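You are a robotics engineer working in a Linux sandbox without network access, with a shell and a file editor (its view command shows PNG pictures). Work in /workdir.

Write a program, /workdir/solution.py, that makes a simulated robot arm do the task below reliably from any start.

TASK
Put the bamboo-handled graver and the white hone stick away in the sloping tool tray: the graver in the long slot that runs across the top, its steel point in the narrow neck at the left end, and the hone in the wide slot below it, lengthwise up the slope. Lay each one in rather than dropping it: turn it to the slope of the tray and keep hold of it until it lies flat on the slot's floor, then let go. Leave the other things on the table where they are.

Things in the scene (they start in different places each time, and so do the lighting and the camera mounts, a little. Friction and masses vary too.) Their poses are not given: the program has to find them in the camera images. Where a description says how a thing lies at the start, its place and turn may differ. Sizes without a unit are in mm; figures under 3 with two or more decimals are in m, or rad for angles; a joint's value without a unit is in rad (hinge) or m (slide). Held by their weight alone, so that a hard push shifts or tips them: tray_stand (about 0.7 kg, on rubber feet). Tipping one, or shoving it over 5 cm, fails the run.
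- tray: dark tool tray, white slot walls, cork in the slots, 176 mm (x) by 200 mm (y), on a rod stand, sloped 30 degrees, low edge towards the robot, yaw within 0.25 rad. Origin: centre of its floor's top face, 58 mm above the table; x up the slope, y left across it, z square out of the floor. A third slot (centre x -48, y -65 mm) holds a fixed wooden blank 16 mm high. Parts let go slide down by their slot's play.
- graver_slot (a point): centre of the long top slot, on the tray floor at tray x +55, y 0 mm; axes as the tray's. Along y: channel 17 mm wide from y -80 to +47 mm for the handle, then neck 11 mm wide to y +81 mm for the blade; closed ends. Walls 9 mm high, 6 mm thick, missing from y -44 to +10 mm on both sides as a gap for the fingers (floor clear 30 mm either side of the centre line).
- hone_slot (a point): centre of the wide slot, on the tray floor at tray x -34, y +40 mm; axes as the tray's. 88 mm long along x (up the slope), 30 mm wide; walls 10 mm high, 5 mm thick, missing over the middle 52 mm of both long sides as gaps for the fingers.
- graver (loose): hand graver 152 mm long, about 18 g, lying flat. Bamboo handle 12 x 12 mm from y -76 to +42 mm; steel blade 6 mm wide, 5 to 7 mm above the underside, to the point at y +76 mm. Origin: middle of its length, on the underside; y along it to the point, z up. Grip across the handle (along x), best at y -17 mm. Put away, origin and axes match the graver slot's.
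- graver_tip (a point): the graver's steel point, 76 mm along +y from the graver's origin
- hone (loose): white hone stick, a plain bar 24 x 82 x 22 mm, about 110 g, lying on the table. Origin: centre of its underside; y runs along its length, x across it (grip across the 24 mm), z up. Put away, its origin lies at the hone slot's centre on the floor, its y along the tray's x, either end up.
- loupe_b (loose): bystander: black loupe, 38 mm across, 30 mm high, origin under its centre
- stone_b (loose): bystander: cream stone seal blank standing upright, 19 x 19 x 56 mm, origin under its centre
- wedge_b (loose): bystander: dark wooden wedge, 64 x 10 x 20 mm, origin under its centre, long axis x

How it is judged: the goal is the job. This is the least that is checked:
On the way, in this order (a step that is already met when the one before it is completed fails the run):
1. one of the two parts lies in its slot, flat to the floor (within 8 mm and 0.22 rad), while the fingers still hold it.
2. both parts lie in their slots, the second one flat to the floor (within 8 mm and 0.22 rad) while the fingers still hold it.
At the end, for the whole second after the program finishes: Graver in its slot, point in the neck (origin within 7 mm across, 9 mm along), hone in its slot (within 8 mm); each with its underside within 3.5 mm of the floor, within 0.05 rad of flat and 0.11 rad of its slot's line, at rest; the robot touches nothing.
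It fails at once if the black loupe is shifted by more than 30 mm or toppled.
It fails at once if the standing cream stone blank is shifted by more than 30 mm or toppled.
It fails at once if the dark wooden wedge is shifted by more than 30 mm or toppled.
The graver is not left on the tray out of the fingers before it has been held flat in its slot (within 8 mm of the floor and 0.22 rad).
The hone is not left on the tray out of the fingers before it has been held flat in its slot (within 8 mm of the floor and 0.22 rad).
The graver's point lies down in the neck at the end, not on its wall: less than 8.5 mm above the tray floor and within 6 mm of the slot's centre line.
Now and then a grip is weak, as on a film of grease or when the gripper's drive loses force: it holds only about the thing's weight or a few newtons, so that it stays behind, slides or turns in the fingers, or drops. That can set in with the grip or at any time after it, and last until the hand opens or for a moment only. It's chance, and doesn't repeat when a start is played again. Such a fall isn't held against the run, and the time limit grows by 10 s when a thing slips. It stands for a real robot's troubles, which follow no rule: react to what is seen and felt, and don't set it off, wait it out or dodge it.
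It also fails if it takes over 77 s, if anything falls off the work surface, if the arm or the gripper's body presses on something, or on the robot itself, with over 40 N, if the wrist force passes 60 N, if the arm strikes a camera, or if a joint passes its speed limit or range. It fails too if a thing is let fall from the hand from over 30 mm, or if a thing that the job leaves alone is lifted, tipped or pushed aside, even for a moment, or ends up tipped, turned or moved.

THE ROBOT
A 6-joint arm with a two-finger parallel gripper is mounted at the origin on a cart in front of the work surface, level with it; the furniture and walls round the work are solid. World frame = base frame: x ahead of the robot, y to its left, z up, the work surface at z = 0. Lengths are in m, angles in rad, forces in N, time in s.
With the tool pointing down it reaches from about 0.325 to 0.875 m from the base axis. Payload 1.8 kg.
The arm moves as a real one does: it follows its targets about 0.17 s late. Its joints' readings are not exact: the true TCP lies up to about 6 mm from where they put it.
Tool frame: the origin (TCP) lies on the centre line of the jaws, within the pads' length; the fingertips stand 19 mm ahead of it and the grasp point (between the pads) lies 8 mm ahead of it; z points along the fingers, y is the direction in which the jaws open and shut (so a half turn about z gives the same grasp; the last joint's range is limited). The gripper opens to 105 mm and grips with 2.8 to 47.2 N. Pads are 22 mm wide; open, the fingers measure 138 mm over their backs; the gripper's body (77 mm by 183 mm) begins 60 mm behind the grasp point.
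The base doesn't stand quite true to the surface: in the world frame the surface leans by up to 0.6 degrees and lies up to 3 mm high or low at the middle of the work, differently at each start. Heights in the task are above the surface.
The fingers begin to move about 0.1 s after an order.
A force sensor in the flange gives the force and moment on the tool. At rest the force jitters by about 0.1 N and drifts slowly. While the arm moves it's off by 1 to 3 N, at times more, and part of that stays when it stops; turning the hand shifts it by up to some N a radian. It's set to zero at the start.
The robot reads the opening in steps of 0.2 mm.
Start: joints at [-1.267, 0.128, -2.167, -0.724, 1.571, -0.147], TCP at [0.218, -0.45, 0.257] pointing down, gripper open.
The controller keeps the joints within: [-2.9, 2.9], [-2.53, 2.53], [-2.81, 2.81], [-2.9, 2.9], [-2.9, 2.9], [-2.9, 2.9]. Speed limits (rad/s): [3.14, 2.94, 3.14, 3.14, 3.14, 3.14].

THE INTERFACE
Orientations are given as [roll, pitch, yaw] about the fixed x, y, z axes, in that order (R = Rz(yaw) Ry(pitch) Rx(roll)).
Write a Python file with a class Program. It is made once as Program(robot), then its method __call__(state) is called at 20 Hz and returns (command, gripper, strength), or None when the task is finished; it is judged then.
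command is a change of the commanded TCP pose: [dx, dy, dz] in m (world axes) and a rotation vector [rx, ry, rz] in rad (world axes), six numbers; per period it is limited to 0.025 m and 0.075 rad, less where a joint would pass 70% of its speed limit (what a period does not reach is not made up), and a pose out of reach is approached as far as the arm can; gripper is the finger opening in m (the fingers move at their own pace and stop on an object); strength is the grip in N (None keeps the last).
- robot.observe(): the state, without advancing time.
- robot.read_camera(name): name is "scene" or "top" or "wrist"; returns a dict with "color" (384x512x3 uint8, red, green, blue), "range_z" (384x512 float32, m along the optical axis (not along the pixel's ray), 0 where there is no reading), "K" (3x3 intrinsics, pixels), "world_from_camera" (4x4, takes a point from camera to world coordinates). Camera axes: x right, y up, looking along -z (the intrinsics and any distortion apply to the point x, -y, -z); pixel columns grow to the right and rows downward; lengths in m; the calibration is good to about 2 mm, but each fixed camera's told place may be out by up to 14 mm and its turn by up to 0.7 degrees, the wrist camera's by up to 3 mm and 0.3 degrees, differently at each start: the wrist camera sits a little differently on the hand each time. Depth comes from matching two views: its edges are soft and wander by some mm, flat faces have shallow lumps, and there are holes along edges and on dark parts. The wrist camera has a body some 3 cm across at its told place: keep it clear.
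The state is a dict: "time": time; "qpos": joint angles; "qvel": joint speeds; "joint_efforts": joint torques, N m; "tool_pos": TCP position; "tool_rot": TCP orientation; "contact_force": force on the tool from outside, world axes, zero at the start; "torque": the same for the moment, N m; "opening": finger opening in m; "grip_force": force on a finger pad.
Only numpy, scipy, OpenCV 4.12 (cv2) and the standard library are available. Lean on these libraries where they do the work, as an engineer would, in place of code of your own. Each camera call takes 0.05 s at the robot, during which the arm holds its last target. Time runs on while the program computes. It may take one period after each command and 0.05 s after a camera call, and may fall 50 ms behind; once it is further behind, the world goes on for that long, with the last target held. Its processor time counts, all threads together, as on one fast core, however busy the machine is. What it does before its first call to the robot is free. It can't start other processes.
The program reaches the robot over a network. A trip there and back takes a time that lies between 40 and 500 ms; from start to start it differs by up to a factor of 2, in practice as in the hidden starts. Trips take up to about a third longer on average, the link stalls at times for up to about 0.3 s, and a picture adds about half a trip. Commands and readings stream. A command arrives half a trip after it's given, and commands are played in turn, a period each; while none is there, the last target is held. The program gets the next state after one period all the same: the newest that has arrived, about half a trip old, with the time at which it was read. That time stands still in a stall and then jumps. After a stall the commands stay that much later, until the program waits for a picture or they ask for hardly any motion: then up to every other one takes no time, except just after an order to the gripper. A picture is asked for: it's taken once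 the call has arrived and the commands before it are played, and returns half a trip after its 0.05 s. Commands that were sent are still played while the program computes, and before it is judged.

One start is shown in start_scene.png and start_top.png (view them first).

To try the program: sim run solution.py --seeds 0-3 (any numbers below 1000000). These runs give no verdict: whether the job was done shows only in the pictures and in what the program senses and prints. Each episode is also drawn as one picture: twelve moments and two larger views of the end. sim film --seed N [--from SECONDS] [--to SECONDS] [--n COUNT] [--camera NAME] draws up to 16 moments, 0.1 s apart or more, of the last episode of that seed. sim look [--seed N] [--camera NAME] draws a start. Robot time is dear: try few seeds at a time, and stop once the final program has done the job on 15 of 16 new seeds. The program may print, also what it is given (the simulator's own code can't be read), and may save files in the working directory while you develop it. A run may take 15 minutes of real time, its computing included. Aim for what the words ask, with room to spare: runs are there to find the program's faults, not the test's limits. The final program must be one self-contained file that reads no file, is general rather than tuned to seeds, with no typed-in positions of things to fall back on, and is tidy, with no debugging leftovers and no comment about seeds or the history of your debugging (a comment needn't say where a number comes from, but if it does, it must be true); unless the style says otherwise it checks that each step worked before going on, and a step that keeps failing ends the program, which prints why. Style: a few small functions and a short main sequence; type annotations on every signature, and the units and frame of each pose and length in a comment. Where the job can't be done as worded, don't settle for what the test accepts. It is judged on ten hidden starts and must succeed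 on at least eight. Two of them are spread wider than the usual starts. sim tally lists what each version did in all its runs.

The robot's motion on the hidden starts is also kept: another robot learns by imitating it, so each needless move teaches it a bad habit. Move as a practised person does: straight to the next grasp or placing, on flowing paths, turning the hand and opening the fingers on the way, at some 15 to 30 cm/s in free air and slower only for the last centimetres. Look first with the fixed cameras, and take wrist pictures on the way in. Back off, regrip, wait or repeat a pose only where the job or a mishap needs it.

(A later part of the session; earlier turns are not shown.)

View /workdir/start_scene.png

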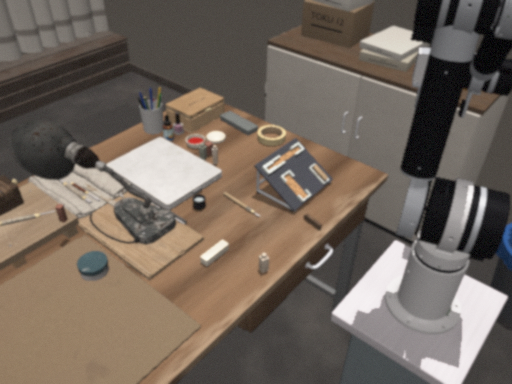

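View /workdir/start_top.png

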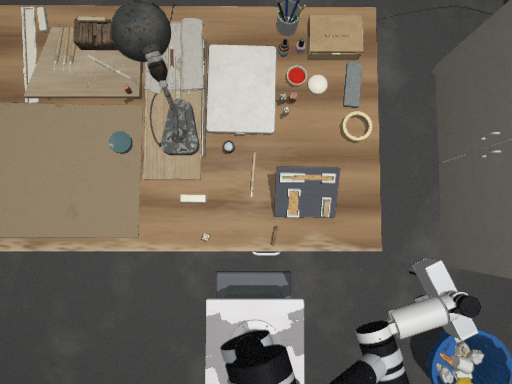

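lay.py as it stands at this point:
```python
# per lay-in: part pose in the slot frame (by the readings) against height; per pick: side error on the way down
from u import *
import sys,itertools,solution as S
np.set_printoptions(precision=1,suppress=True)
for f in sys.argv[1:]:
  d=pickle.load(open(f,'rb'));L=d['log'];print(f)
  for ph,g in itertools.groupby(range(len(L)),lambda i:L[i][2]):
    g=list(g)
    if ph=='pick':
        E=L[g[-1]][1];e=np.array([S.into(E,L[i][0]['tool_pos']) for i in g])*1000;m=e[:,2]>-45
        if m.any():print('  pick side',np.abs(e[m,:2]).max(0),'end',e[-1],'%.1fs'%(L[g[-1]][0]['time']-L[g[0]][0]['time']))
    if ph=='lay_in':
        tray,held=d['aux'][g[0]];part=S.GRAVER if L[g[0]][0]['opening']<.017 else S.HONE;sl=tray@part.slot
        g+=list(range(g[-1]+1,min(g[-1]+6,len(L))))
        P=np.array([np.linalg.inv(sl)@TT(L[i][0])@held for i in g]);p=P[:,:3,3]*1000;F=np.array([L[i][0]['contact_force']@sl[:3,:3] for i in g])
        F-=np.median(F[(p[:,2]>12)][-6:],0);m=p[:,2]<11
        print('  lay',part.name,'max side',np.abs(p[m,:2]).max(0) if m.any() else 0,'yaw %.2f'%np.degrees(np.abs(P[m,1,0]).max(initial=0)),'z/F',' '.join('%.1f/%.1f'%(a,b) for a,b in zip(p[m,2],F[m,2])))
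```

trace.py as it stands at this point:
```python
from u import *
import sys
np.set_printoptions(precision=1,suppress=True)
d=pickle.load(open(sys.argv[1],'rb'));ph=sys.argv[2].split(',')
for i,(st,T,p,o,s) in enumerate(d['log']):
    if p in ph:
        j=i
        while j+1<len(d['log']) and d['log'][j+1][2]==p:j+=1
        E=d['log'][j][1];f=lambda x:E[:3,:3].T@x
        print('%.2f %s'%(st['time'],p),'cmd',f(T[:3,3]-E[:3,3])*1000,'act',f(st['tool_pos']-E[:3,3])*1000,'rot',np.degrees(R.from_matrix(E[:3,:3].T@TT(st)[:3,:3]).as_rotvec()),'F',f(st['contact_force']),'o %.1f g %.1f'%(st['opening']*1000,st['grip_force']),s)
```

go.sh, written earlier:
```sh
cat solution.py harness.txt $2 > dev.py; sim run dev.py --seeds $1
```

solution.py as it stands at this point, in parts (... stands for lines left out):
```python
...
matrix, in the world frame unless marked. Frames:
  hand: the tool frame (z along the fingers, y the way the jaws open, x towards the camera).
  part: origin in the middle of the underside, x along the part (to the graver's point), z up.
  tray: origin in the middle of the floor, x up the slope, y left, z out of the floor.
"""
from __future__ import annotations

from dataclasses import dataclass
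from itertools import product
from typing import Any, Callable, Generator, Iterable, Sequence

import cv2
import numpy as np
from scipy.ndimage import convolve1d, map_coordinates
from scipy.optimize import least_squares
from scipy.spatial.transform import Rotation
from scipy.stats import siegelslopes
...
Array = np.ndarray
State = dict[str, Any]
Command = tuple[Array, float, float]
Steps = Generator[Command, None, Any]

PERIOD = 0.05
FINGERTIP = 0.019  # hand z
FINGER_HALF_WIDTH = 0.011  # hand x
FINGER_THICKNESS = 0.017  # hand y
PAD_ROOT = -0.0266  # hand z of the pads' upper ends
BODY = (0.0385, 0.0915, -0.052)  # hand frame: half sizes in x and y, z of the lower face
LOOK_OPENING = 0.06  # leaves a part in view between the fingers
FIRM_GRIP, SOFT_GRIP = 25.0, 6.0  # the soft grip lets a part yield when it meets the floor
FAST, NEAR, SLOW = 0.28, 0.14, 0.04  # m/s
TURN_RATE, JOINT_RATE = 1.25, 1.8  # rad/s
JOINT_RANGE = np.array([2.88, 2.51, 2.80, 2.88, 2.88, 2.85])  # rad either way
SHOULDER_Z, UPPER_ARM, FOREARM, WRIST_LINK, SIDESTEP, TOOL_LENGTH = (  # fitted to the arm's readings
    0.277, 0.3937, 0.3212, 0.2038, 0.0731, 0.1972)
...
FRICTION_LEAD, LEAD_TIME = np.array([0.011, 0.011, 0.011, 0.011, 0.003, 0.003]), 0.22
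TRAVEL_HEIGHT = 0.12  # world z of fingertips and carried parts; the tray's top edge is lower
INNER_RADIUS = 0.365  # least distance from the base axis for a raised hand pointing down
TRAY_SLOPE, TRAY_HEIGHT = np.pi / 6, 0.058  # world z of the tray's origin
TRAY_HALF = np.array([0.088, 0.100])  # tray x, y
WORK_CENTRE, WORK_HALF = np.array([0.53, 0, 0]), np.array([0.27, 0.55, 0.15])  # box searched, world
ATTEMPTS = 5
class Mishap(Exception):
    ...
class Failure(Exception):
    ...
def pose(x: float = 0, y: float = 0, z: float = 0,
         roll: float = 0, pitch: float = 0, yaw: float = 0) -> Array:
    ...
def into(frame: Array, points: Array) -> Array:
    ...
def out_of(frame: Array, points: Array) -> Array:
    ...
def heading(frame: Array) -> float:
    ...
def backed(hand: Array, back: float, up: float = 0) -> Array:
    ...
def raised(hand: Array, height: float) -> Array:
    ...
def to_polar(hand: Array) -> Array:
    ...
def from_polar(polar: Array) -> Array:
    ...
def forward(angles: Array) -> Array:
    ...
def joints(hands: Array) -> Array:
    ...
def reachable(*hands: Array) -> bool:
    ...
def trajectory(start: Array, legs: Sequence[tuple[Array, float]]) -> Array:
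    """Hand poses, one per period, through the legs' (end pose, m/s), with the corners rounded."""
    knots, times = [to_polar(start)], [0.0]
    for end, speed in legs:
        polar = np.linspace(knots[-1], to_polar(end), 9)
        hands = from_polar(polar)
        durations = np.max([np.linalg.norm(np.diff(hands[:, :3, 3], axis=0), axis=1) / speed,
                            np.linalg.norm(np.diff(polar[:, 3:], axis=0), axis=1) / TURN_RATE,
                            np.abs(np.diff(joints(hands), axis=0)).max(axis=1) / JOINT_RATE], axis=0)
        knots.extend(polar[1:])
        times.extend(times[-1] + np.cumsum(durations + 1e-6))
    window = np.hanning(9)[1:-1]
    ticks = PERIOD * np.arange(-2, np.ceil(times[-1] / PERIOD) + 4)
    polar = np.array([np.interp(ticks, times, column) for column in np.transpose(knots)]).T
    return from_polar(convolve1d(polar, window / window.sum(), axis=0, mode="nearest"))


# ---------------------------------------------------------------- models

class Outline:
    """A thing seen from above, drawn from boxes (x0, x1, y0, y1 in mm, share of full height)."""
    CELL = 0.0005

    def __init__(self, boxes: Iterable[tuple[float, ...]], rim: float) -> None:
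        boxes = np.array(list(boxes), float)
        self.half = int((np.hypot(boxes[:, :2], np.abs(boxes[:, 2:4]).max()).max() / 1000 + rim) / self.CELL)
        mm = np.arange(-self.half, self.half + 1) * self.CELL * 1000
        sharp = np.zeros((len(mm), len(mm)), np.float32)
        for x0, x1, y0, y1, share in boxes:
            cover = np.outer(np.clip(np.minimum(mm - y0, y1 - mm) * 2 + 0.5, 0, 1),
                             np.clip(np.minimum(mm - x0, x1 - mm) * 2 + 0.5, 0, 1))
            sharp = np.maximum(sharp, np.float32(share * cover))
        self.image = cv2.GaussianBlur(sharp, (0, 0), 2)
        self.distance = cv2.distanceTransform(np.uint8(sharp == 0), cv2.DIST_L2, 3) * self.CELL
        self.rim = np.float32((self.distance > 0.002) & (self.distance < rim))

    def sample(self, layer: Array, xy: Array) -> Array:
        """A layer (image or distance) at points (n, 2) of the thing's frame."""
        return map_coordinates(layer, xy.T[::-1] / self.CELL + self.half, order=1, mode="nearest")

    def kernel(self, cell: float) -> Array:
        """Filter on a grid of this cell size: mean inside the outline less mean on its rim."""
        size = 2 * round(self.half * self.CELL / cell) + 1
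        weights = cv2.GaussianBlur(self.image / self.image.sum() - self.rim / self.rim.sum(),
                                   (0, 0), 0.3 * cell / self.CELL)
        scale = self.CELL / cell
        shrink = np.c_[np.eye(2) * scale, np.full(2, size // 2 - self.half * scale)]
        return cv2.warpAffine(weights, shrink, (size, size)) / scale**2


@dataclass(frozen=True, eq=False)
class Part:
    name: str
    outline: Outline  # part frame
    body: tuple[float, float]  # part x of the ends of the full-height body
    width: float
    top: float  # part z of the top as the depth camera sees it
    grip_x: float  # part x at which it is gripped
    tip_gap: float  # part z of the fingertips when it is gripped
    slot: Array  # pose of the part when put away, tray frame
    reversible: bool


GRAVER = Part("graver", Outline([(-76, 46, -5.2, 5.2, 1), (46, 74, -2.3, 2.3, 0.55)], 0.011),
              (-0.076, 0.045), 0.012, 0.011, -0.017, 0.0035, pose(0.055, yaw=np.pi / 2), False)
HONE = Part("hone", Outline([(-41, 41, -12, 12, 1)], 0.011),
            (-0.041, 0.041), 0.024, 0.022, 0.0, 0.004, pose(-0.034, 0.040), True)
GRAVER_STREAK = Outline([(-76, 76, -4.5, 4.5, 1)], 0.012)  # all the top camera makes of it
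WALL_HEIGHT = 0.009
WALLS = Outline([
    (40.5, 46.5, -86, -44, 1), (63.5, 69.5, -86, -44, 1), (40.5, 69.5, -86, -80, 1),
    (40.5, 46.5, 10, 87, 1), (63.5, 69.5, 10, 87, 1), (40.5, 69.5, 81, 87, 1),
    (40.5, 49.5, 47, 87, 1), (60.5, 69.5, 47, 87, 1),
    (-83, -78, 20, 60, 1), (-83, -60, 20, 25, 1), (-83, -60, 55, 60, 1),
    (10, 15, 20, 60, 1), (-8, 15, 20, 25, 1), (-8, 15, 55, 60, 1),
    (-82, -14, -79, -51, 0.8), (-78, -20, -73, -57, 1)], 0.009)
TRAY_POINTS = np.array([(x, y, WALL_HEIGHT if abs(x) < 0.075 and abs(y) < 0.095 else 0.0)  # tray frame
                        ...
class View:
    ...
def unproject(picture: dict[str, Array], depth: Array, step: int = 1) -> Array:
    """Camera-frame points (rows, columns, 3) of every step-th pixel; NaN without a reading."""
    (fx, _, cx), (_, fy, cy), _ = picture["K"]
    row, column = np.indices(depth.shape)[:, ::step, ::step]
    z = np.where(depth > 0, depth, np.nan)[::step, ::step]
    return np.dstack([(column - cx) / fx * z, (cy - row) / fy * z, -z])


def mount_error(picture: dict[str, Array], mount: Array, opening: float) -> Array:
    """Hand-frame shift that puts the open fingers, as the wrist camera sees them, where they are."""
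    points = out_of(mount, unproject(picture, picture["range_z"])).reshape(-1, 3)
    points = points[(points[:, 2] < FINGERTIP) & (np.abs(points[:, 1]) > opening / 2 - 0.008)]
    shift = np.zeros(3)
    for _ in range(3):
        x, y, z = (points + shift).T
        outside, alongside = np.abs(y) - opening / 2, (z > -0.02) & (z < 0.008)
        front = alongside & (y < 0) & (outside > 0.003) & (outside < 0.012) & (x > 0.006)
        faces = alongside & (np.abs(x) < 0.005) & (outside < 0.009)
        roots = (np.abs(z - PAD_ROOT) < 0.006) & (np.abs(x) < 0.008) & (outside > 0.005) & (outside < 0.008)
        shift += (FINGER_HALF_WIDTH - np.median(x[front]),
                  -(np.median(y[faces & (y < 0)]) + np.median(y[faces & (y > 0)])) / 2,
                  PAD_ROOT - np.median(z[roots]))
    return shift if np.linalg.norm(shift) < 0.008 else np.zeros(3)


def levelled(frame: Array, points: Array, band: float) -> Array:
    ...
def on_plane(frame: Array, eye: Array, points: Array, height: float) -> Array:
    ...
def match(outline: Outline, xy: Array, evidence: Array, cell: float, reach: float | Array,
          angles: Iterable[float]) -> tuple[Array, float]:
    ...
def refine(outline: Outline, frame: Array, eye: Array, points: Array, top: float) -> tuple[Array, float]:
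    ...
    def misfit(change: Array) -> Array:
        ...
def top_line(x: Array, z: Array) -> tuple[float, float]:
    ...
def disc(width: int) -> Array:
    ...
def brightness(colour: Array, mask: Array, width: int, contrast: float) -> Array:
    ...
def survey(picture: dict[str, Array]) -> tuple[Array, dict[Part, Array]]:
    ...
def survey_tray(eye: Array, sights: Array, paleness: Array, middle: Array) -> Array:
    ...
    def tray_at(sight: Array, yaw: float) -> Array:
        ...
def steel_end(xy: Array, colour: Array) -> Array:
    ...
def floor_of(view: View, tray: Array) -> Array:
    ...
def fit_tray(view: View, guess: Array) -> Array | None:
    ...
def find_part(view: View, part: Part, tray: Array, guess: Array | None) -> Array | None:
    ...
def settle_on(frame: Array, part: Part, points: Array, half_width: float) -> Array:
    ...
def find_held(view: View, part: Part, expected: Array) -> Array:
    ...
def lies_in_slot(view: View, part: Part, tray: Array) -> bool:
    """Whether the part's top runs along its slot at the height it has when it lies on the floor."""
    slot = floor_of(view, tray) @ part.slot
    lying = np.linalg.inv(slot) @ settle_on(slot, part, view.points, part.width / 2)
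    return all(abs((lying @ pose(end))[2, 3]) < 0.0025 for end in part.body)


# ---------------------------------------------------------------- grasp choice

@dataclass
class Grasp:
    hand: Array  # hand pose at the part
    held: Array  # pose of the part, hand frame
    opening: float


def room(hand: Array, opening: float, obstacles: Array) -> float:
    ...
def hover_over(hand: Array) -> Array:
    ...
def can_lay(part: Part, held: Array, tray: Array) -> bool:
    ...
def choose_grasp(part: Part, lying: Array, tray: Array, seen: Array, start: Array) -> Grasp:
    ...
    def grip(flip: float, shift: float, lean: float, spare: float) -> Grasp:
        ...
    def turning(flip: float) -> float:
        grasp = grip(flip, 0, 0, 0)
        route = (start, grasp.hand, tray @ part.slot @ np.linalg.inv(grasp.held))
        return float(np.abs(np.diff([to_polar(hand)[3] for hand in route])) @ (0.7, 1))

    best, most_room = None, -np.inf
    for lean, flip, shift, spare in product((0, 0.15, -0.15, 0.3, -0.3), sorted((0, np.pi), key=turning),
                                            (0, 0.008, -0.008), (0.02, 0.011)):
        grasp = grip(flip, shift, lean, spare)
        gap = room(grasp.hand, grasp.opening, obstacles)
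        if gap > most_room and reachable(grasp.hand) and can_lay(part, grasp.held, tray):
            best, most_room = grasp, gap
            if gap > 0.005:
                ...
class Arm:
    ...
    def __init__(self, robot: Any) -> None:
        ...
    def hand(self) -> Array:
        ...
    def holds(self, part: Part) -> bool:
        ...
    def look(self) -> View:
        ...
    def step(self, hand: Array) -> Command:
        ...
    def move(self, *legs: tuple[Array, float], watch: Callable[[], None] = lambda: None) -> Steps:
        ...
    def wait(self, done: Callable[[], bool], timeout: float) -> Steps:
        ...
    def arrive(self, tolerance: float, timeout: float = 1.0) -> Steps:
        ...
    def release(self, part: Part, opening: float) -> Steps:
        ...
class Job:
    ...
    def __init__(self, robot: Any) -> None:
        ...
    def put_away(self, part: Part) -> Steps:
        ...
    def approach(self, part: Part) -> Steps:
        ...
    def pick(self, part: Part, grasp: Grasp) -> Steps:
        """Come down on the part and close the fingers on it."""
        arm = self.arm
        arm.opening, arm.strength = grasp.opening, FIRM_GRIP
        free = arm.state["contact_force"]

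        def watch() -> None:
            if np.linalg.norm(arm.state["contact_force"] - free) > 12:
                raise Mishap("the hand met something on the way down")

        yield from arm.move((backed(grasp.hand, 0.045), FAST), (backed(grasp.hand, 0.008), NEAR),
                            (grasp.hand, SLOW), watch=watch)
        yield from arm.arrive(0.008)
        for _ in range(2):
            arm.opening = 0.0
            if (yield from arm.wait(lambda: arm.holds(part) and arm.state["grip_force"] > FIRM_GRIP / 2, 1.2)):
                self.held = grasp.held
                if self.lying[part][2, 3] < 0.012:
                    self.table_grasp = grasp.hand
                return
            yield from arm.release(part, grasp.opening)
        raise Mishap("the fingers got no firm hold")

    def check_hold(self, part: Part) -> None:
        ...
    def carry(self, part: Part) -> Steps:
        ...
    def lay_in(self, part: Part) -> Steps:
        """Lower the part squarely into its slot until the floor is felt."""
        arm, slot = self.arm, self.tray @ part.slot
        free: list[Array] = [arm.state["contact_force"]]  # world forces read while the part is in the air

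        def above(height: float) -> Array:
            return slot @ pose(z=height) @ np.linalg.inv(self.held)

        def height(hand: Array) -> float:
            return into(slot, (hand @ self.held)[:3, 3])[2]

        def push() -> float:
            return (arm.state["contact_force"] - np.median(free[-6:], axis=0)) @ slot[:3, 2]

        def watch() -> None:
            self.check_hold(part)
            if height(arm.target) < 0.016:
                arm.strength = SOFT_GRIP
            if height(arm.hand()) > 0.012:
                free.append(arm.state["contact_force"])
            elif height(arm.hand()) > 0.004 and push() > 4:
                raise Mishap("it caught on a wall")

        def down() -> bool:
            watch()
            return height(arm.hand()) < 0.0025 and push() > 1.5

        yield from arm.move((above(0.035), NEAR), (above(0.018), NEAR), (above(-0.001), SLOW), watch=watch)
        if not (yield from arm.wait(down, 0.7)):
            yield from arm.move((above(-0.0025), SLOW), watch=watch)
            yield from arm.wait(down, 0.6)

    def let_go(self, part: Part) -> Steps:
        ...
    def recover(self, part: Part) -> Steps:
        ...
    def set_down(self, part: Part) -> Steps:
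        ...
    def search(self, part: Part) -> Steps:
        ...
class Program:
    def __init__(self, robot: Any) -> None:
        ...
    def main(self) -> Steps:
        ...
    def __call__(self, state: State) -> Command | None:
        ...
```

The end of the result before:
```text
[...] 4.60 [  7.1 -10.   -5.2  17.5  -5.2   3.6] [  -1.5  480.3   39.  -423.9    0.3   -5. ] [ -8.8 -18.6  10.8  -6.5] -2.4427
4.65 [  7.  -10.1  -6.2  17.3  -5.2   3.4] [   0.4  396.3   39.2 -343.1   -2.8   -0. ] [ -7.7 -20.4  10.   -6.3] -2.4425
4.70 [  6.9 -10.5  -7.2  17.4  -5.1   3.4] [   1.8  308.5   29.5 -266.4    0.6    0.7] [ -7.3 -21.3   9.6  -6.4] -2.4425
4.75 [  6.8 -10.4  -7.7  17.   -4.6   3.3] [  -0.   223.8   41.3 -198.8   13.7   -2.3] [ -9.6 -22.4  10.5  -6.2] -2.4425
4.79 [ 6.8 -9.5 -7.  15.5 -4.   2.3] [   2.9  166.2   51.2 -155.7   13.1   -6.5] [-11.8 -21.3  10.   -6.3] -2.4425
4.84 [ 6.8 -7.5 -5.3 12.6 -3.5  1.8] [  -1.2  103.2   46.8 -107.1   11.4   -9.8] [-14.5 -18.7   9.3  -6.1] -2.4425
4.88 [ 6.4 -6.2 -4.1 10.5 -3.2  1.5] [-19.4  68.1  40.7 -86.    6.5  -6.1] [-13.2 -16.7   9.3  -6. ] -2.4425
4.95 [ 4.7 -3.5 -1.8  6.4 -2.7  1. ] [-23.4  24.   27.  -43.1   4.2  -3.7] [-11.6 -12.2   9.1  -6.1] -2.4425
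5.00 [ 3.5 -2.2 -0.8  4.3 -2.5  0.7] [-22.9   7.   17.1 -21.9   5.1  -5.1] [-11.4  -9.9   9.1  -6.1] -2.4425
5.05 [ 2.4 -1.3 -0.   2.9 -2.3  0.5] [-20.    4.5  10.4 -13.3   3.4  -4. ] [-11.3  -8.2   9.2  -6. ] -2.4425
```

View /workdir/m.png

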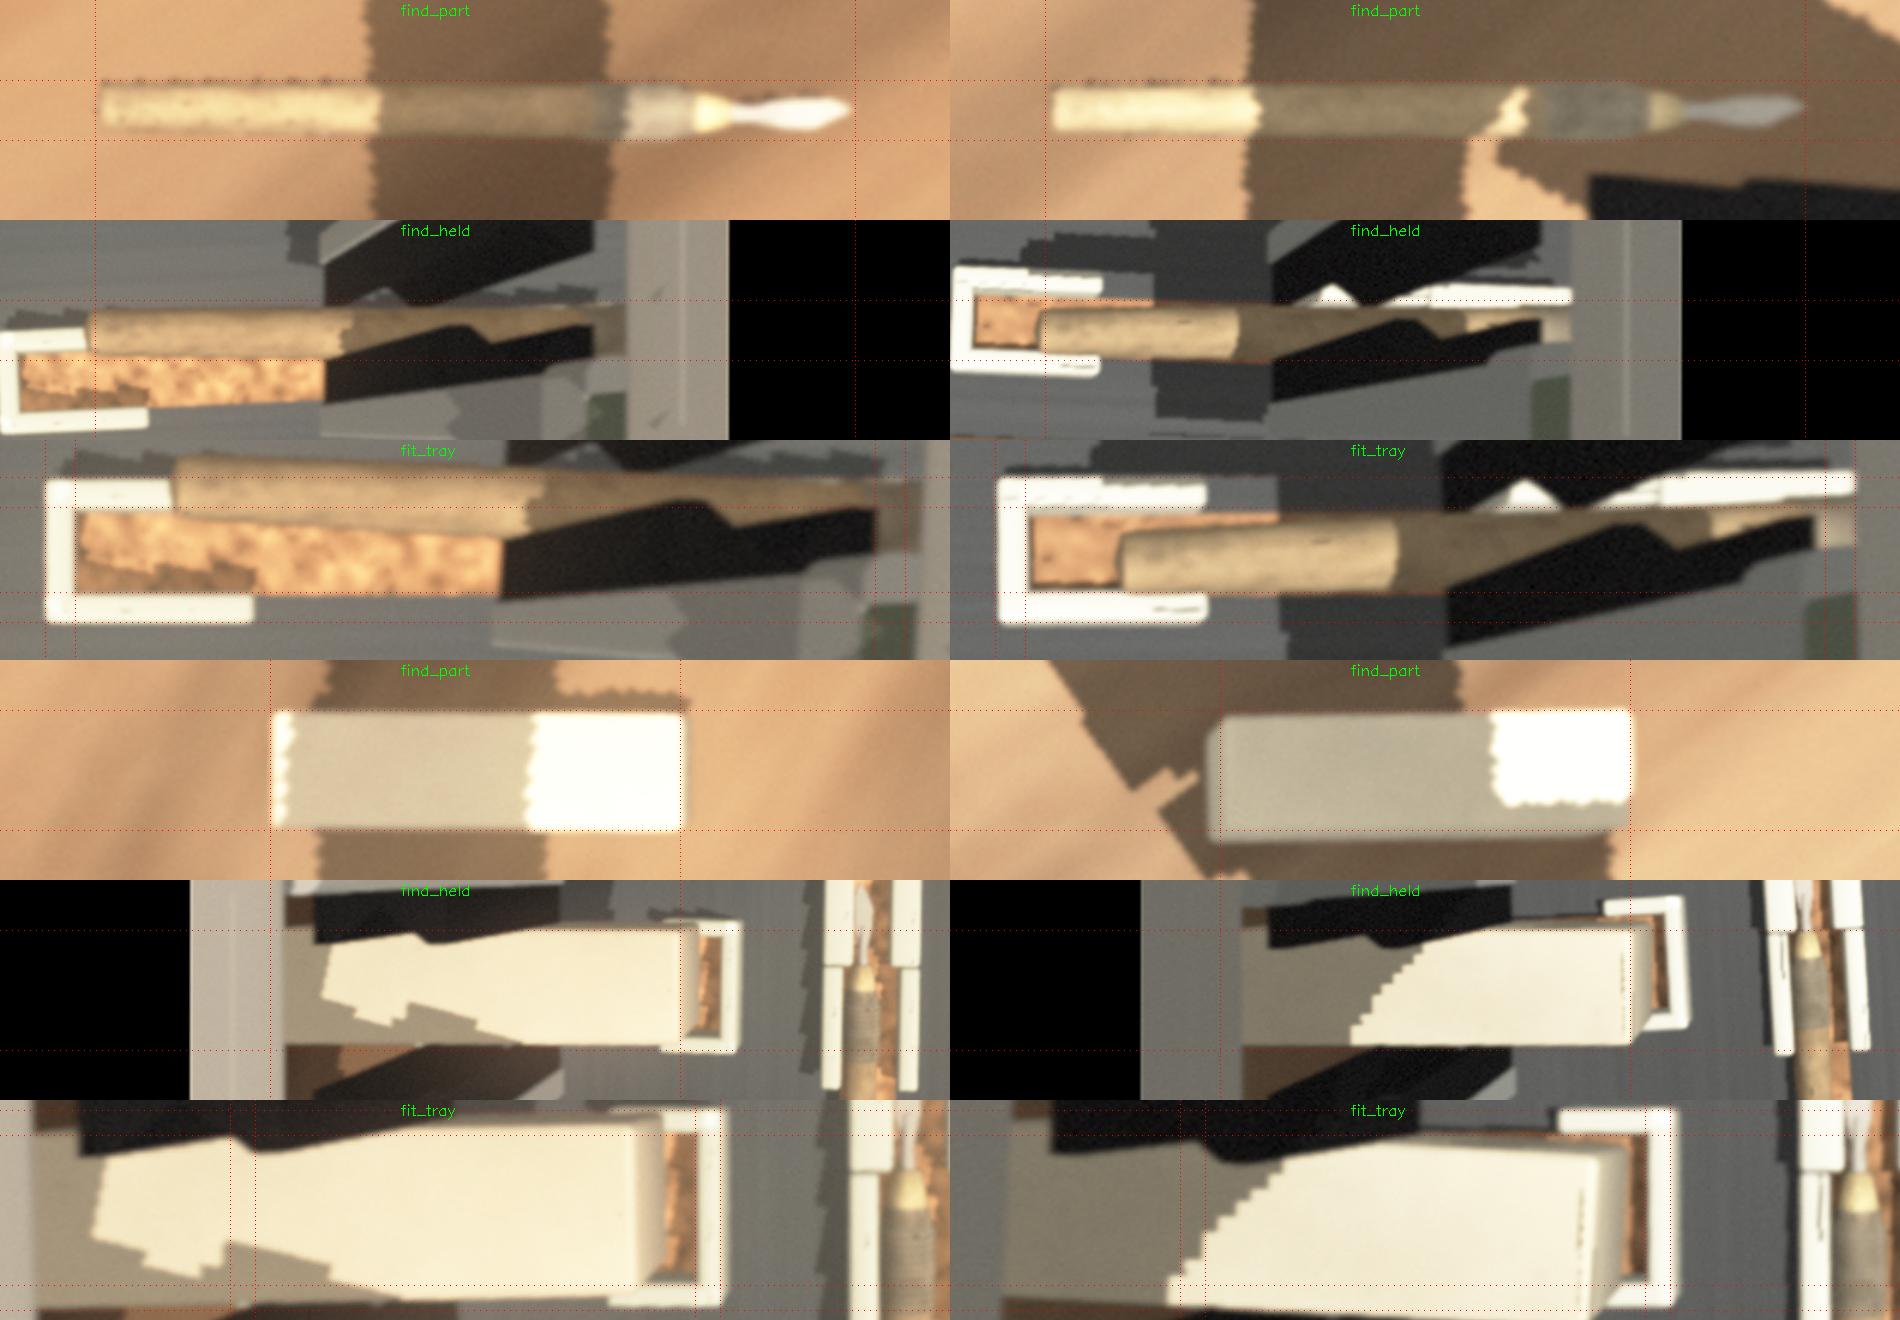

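```bash
cd /workdir; python3 - <<'E'
s=open('solution.py').read()
s=s.replace("(-0.076, 0.045), 0.012, 0.011, -0.017, 0.0035,","(-0.0737, 0.045), 0.012, 0.011, -0.017, 0.0025,")
s=s.replace("0.024, 0.022, 0.0, 0.004,","0.024, 0.022, 0.0, 0.0035,")
s=s.replace("# part x of the ends of the full-height body","# part x of the ends of the full-height body as the depth camera sees them")
s=s.replace("-(np.median(y[faces & (y < 0)]) + np.median(y[faces & (y > 0)])) / 2,","PAD_MIDDLE - (np.median(y[faces & (y < 0)]) + np.median(y[faces & (y > 0)])) / 2,")
s=s.replace("BODY = (0.0385","PAD_MIDDLE = 0.0005  # hand y midway between the grooved pads as the camera sees them from one side\nBODY = (0.0385")
s=s.replace("np.hanning(9)[1:-1]","np.hanning(11)[1:-1]").replace("np.arange(-2, np.ceil(times[-1] / PERIOD) + 4)","np.arange(-3, np.ceil(times[-1] / PERIOD) + 5)")
s=s.replace("height(arm.target) < 0.016","height(arm.target) < 0.010").replace("above(-0.001), SLOW","above(-0.0017), SLOW").replace("above(-0.0025)","above(-0.003)")
s=s.replace("(above(0.035), NEAR), (above(0.018), NEAR)","(above(0.036), NEAR), (above(0.018), 2 * SLOW)")
s=s.replace('''    opening: float


def room''','''    opening: float
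    tight: bool = False  # little room between the hand and the part or its neighbours


def room''')
s=s.replace('''            best, most_room = grasp, gap
''','''            best, most_room = replace(grasp, tight=min(gap, spare / 2) < 0.008), gap
''').replace("import dataclass","import dataclass, replace")
s=s.replace('''        yield from arm.move((backed(grasp.hand, 0.045), FAST), (backed(grasp.hand, 0.008), NEAR),
                            (grasp.hand, SLOW), watch=watch)''','''        pace = 0.5 if grasp.tight else 1.0
        yield from arm.move((backed(grasp.hand, 0.06), 0.19), (backed(grasp.hand, 0.01), pace * NEAR),
                            (grasp.hand, 1.5 * SLOW), watch=watch)''')
open('solution.py','w').write(s)
E
sed -i 's/ yaw {to_polar(r.hand)\[3\]:.2f}/ yaw {to_polar(r.hand)[3]:.2f} tight {r.tight}/' harness.txt
bash go.sh 4,7,11,23 > out.txt; cat out.txt; python3 lay.py $(grep -o 'data/r.*pkl' out.txt)
```

```text
seed 4: ran (21.77 s, 0.15 s of it while the program computed)
  peaks (forces smoothed over 0.04 s; joint_speed as a share of its limit): {'wrist_N': 12.67, 'joint_speed': 0.58}
  printed:
      4.0 find_part 40ms graver [ 487.3  281.3   -0.8   -0.6   -1.1 -106.9] vs guess [ 1.9  6.2 -0.8 -0.6 -1.1  1.1]
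      4.0 choose_grasp 2ms [  17.    -0.    21.5 -180.     0.     0. ] open 32 yaw -1.87 tight False
      9.6 find_held 0ms in expected [-0.2 -0.  -2.7 -0.  -0.6  0. ]
      9.6 fit_tray 31ms [504.8 -85.9  59.2  -0.3 -29.4 -11.6] vs guess [ 3.8  0.8 -0.8 -0.3  0.6 -0.1]
          ends [-1.  -0.4]
     14.1 find_part 24ms hone [444.6  73.7   0.9   0.2  -0.8 162.2] vs guess [-2.4 -0.1  0.9  0.2 -0.8  0.2]
     14.1 choose_grasp 4ms [ -0.   -0.   22.5 180.    0.   -0. ] open 44 yaw -0.31 tight False
     17.6 find_held 0ms in expected [ 0.3 -0.  -6.6 -0.  -0.1 -0. ]
     17.6 fit_tray 36ms [504.9 -85.7  59.   -0.2 -29.3 -11.6] vs guess [-0.1  0.2 -0.1  0.   0.1 -0.1]
          ends [-0.  -0.4]
    data/r2153088_2095.pkl
seed 7: ran (21.61 s, 0.15 s of it while the program computed)
  peaks (forces smoothed over 0.04 s; joint_speed as a share of its limit): {'wrist_N': 12.67, 'joint_speed': 0.58}
  printed:
      4.0 find_part 36ms graver [345.4 297.   -0.7   0.3  -0.9  71.9] vs guess [-1.4  4.4 -0.7  0.3 -0.9 -0.1]
      4.0 choose_grasp 4ms [-17.    0.   21.5 180.    0.  180. ] open 32 yaw -1.89 tight False
      8.7 find_held 0ms in expected [-1.4 -0.  -0.7  0.  -0.6 -0. ]
      8.7 fit_tray 28ms [ 449.6 -186.    55.2    0.9  -29.9   -8.6] vs guess [-3.3  2.4 -1.4  0.9  0.1  0. ]
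          ends [-1.4 -0.4]
     13.3 find_part 20ms hone [525.2  93.1  -1.4  -0.1  -0.7 119.9] vs guess [ 2.8 -1.4 -1.4 -0.1 -0.7 -0.1]
     13.3 choose_grasp 0ms [ -0.   -0.   22.5 180.    0.   -0. ] open 44 yaw -1.05 tight False
     17.2 find_held 4ms in expected [-0.2 -0.  -2.  -0.  -0.5 -0. ]
     17.2 fit_tray 36ms [ 450.6 -185.8   55.7    0.6  -29.8   -8.5] vs guess [ 1.1  0.3 -0.  -0.3  0.   0.1]
          ends [-0.  -0.1]
    data/r2153103_2092.pkl
seed 11: ran (20.13 s, 0.16 s of it while the program computed)
  peaks (forces smoothed over 0.04 s; joint_speed as a share of its limit): {'wrist_N': 10.22, 'joint_speed': 0.41}
  printed:
      2.9 find_part 33ms graver [468.1  60.7  -6.    0.4  -0.6 128.8] vs guess [ -5.4 -12.5  -6.    0.4  -0.6  -0.2]
      2.9 choose_grasp 0ms [-17.    0.   21.5 180.    0.  180. ] open 32 yaw -0.89 tight False
      6.8 find_held 0ms in expected [-0.9 -0.  -1.6  0.  -0.3 -0. ]
      6.8 fit_tray 28ms [ 493.6 -205.2   54.1    0.3  -29.7  -13.8] vs guess [-2.   0.5 -3.3  0.6  0.3  0.4]
          ends [-1.2 -0.6]
     11.7 find_part 26ms hone [382.9 181.3  -5.8   0.4  -0.1 173.2] vs guess [-2.   2.2 -5.8  0.4 -0.1 -0.8]
     11.7 choose_grasp 4ms [ -0.   -0.   22.5 180.    0.   -0. ] open 44 yaw -0.12 tight False
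     15.7 find_held 2ms in expected [-0.5 -0.  -2.1 -0.   0.1 -0. ]
     15.7 fit_tray 36ms [ 493.5 -205.1   54.1   -0.2  -30.   -13.4] vs guess [-0.2  0.1  0.  -0.3 -0.3  0.4]
          ends [-0.1 -0.4]
    data/r2153092_2093.pkl
seed 23: ran (21.48 s, 0.15 s of it while the program computed)
  peaks (forces smoothed over 0.04 s; joint_speed as a share of its limit): {'wrist_N': 9.94, 'joint_speed': 0.48}
  printed:
      3.7 find_part 36ms graver [ 440.2  221.5   -2.1    0.2   -0.9 -125.8] vs guess [-1.1 -7.9 -2.1  0.2 -0.9  0.2]
      3.7 choose_grasp 4ms [-17.    0.   21.5 180.    0.  180. ] open 32 yaw 0.95 tight False
      8.6 find_held 0ms in expected [-1.3 -0.  -0.9  0.  -0.6 -0. ]
      8.6 fit_tray 28ms [ 547.9 -223.2   59.1    0.1  -29.9  -11.3] vs guess [ 2.9  5.4 -0.4  0.2  0.1  0.2]
          ends [-1.2 -0.6]
     13.0 find_part 23ms hone [500.8  36.6  -0.4   0.2   0.1  74.5] vs guess [ 4.9 -2.4 -0.4  0.2  0.1 -0.5]
     13.0 choose_grasp 0ms [ -0.   -0.   22.5 180.    0.   -0. ] open 44 yaw -1.84 tight False
     17.3 find_held 0ms in expected [ 0.5 -0.  -1.6 -0.   0.1 -0. ]
     17.3 fit_tray 40ms [ 548.6 -224.6   59.6   -0.2  -29.9  -11.2] vs guess [ 1.1 -1.2 -0.  -0.3 -0.   0. ]
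          ends [-0.1 -0.1]
    data/r2153097_2096.pkl
seed 4 drawn, picture: /workdir/pics/film_24_4.png
seed 7 drawn, picture: /workdir/pics/film_24_7.png
seed 11 drawn, picture: /workdir/pics/film_24_11.png
seed 23 drawn, picture: /workdir/pics/film_24_23.png
4 run
data/r2153088_2095.pkl
  pick side [1.  2.5] end [-0.2 -0.2 -1.9] 2.0s
  lay graver max side [0.4 1. ] yaw 0.03 z/F 10.2/0.0 8.0/0.2 6.2/-0.2 4.3/-0.1 2.9/0.1 1.5/0.3 0.2/0.2 -0.4/0.6 -0.6/1.7 -0.7/2.1 -0.7/1.6 -0.7/1.9 -0.7/0.5
  pick side [1.2 1. ] end [ 0.7  0.4 -1.9] 1.7s
  lay hone max side [0.8 0.3] yaw 0.07 z/F 10.7/0.6 8.4/-0.2 6.5/-0.1 4.9/-0.1 3.0/-0.6 1.6/0.1 0.7/-0.0 -0.2/2.0 -0.3/11.2 -0.4/12.5 -0.4/13.3 -0.5/0.6
data/r2153103_2092.pkl
  pick side [3.6 3.5] end [-0.2  0.8 -1.8] 1.9s
  lay graver max side [0.5 1.2] yaw 0.03 z/F 10.4/0.1 8.5/-0.1 6.5/0.1 4.6/-0.3 2.9/0.1 1.5/0.1 0.4/1.5 -0.2/3.3 -0.2/6.7 -0.4/0.3 -0.5/0.7
  pick side [1.7 1.4] end [ 0.6 -0.3 -1.9] 1.9s
  lay hone max side [1.  0.5] yaw 0.03 z/F 9.5/-0.5 7.2/-0.0 5.3/0.1 4.1/-0.4 2.3/0.2 1.3/-0.1 0.1/0.6 -0.3/10.5 -0.3/12.5 -0.3/12.1 -0.3/12.9 -0.3/13.2
data/r2153092_2093.pkl
  pick side [1.9 1.3] end [ 0.8 -0.1 -1.9] 2.0s
  lay graver max side [0.5 1.1] yaw 0.03 z/F 10.3/-0.3 8.7/0.1 6.7/-0.2 4.5/-0.5 3.3/0.4 1.4/-0.1 0.3/-0.5 -0.3/1.0 -0.6/1.2 -0.7/2.2 -0.7/2.1 -0.7/1.7 -0.7/1.9 -0.7/-0.1
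  pick side [5.2 1.3] end [-0.1 -0.2 -1.7] 1.8s
  lay hone max side [1.  0.5] yaw 0.03 z/F 9.5/0.1 7.2/0.1 5.3/-0.1 3.8/0.5 2.0/0.3 1.0/0.1 0.0/0.2 -0.5/0.9 -0.6/9.1 -0.6/9.9 -0.6/9.6 -0.6/10.6 -0.7/0.7
data/r2153097_2096.pkl
  pick side [3.8 2.6] end [-0.3  0.4 -1.7] 1.7s
  lay graver max side [0.6 1.4] yaw 0.02 z/F 10.7/-0.1 8.8/0.5 7.2/0.2 5.3/0.0 3.5/-0.1 2.0/-0.1 0.5/0.5 -0.2/1.1 -0.4/5.6 -0.4/5.7 -0.4/5.1 -0.4/4.2 -0.3/4.1
  pick side [0.9 1.7] end [ 0.5 -0.6 -1.8] 1.9s
  lay hone max side [1.3 0.4] yaw 0.04 z/F 10.4/-0.1 8.2/0.1 6.7/0.8 4.9/0.4 2.6/0.1 1.4/-0.1 0.3/-0.0 -0.2/12.4 -0.3/11.7 -0.4/10.4 -0.4/9.0 -0.5/1.7
```

```bash
cd /workdir; cat > ends.py <<'E'
import cv2,numpy as np,sys,re
fs=re.findall(r'picture: (\S+)',open('out.txt').read());im=[]
for f in fs:
    a=cv2.imread(f)[675:];b=np.hstack([a[:380,180:600],a[70:450,780:1080]]);cv2.putText(b,f.split('_')[-1],(5,375),0,.8,(0,255,255),2);im.append(b)
k=2 if len(im)<=4 else 3
im+=[im[0]*0]*(-len(im)%k)
cv2.imwrite('e.png',np.vstack([np.hstack(im[i:i+k]) for i in range(0,len(im),k)]))
E
python3 ends.py; python3 ov.py data/r2153088_2095.pkl data/r2153103_2092.pkl;  python3 trace.py data/r2153088_2095.pkl carry | awk '{print $1,$(NF-3),$(NF-1)}' | tail -36| paste - - - - - - - -; python3 trace.py data/r2153103_2092.pkl lay_in | head -32
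```

View /workdir/e.png

View /workdir/m.png

```text
9.51 10.9 25.0	9.55 10.9 25.0	15.95 23.3 24.8	15.98 23.3 24.8	15.98 23.3 24.8	16.10 23.3 24.8	16.16 23.3 24.8	16.21 23.3 24.8
16.26 23.3 24.8	16.31 23.3 24.9	16.36 23.5 9.2	16.41 23.5 8.1	16.46 23.5 7.9	16.51 23.3 25.0	16.56 23.3 25.0	16.61 23.3 25.0
16.65 23.3 25.0	16.71 23.3 25.0	16.76 23.3 25.0	16.81 23.3 25.0	16.86 23.3 25.0	16.90 23.3 25.0	16.95 23.3 25.0	17.01 23.3 25.0
17.06 23.3 25.0	17.11 23.3 25.0	17.16 23.3 25.0	17.20 23.3 25.0	17.26 23.3 25.0	17.31 23.3 25.0	17.36 23.3 25.0	17.41 23.3 25.0
17.46 23.3 25.0	17.51 23.3 25.0	17.56 23.3 25.0	17.61 23.3 25.0				
8.78 lay_in cmd [  3.5  -3.1 -62.4] act [-20.8  -6.7 -61. ] rot [-1.2  0.1  0.3] F [ 2.9  0.5 -1.5] o 10.9 g 25.0 25.0
9.04 lay_in cmd [  3.4  -3.  -61.8] act [  0.9  -4.4 -63.5] rot [ 0.   0.3 -0. ] F [ 1.2  0.3 -1.7] o 10.9 g 25.0 25.0
9.11 lay_in cmd [  3.2  -2.8 -60.3] act [  1.9  -4.4 -63.5] rot [ 0.1  0.3 -0. ] F [ 0.9  0.6 -1. ] o 10.9 g 25.0 25.0
9.16 lay_in cmd [  2.9  -2.5 -57.6] act [  2.3  -4.3 -63.5] rot [ 0.1  0.3 -0.1] F [ 1.1  0.4 -0.9] o 10.9 g 25.0 25.0
9.21 lay_in cmd [  2.4  -2.  -53.6] act [  2.6  -4.3 -63.4] rot [ 0.1  0.3 -0.1] F [ 1.1  0.7 -1. ] o 10.9 g 25.0 25.0
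9.26 lay_in cmd [  1.9  -1.5 -48.6] act [  2.7  -4.3 -63.3] rot [ 0.1  0.4 -0.1] F [ 1.3  0.5 -0.9] o 10.9 g 25.0 25.0
9.31 lay_in cmd [  1.3  -0.9 -43.2] act [  2.8  -4.4 -63.1] rot [ 0.2  0.4 -0.1] F [ 1.4  0.6 -1.2] o 10.9 g 25.0 25.0
9.35 lay_in cmd [  0.9  -0.5 -37.8] act [  2.9  -4.4 -62.6] rot [ 0.2  0.4 -0.1] F [ 1.2  0.4 -1.5] o 10.9 g 25.0 25.0
9.41 lay_in cmd [  0.6  -0.2 -32.9] act [  3.3  -4.3 -61.3] rot [ 0.2  0.4 -0.1] F [ 1.   0.5 -1.8] o 10.9 g 25.0 25.0
9.46 lay_in cmd [  0.4  -0.1 -28.5] act [  3.7  -4.1 -59.4] rot [ 0.2  0.4 -0. ] F [ 2.   0.7 -1.6] o 10.9 g 25.0 25.0
9.50 lay_in cmd [  0.3  -0.  -24.8] act [  3.6  -3.9 -57. ] rot [0.3 0.4 0. ] F [ 2.   0.5 -2.2] o 10.9 g 25.0 25.0
9.56 lay_in cmd [  0.2   0.  -21.5] act [  3.1  -3.4 -52.3] rot [0.2 0.3 0. ] F [ 0.7 -0.2 -1.8] o 10.9 g 25.0 25.0
9.59 lay_in cmd [  0.2   0.  -18.7] act [  2.9  -2.9 -48.9] rot [0.2 0.3 0. ] F [ 0.7  0.7 -1.6] o 10.9 g 25.0 25.0
9.66 lay_in cmd [  0.2   0.  -16.2] act [  2.2  -1.6 -41.8] rot [0.  0.2 0. ] F [ 1.   0.3 -1.7] o 10.9 g 25.0 25.0
9.71 lay_in cmd [  0.2   0.  -14. ] act [  1.9  -0.7 -36.5] rot [-0.   0.1  0.1] F [ 1.   0.8 -1.2] o 10.9 g 25.0 25.0
9.74 lay_in cmd [  0.1   0.  -11.9] act [  1.8  -0.1 -33.2] rot [-0.1  0.1  0.1] F [ 1.7  0.7 -1.2] o 10.9 g 25.0 25.0
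9.81 lay_in cmd [ 0.1  0.  -9.9] act [  1.5   0.4 -27.4] rot [-0.2  0.1  0.1] F [ 2.   0.4 -0.8] o 10.9 g 25.0 25.0
9.84 lay_in cmd [ 0.1  0.  -7.9] act [  1.3   0.4 -25. ] rot [-0.2  0.1  0.1] F [ 1.5  0.2 -1.2] o 10.9 g 25.0 6.0
9.91 lay_in cmd [ 0.1  0.  -6. ] act [  1.    0.2 -20.9] rot [-0.1  0.1  0.1] F [ 1.3 -0.  -1.4] o 10.9 g 25.0 6.0
9.96 lay_in cmd [ 0.1  0.  -4.1] act [  0.8  -0.1 -18.4] rot [-0.1  0.1  0. ] F [ 1.8 -0.2 -1.6] o 10.9 g 25.0 6.0
10.01 lay_in cmd [ 0.   0.  -2.6] act [  0.7  -0.4 -16.2] rot [-0.1  0.1  0. ] F [ 0.8  0.2 -1.4] o 11.1 g 6.0 6.0
10.05 lay_in cmd [ 0.   0.  -1.4] act [  0.7  -0.6 -14.5] rot [-0.   0.1 -0. ] F [ 1.3  0.1 -1. ] o 11.1 g 6.0 6.0
10.11 lay_in cmd [ 0.   0.  -0.6] act [  0.6  -0.8 -12.2] rot [ 0.   0.1 -0. ] F [ 1.2  0.5 -1.4] o 11.1 g 6.0 6.0
10.16 lay_in cmd [ 0.   0.  -0.2] act [  0.6  -1.  -10.2] rot [ 0.   0.1 -0. ] F [ 1.5  0.7 -1.2] o 11.1 g 6.0 6.0
10.21 lay_in cmd [ 0.  0. -0.] act [ 0.6 -1.  -8.3] rot [ 0.   0.1 -0. ] F [ 1.4  1.  -1.4] o 11.1 g 6.0 6.0
10.26 lay_in cmd [0. 0. 0.] act [ 0.5 -0.9 -6.4] rot [ 0.   0.1 -0. ] F [ 1.2  0.8 -1. ] o 11.1 g 6.0 6.0
10.31 lay_in cmd [0. 0. 0.] act [ 0.5 -0.8 -4.6] rot [-0.   0.1 -0. ] F [ 1.3  0.6 -1.4] o 11.1 g 6.0 6.0
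10.36 lay_in cmd [0. 0. 0.] act [ 0.4 -0.7 -3.2] rot [-0.   0.1 -0. ] F [ 1.5  0.6 -1.4] o 11.1 g 6.0 6.0
17.27 lay_in cmd [  7.9   0.4 -57.2] act [ 27.  -23.2 -51.1] rot [ 0.4 -2.2  5.1] F [-3.   0.2  0.3] o 23.3 g 24.9 25.0
17.58 lay_in cmd [  7.6   0.4 -56.6] act [ 10.5  -2.6 -55.7] rot [0.4 0.6 0.1] F [-3.7 -1.4 -0.4] o 23.3 g 24.9 25.0
17.62 lay_in cmd [  7.    0.4 -55.2] act [ 10.8  -2.  -56.8] rot [ 0.4  0.7 -0. ] F [-3.2 -1.1 -0.3] o 23.3 g 24.9 25.0
17.69 lay_in cmd [  6.    0.3 -52.7] act [ 11.1  -1.2 -58. ] rot [ 0.3  0.9 -0.1] F [-3.8 -0.8 -0.3] o 23.3 g 24.9 25.0
```

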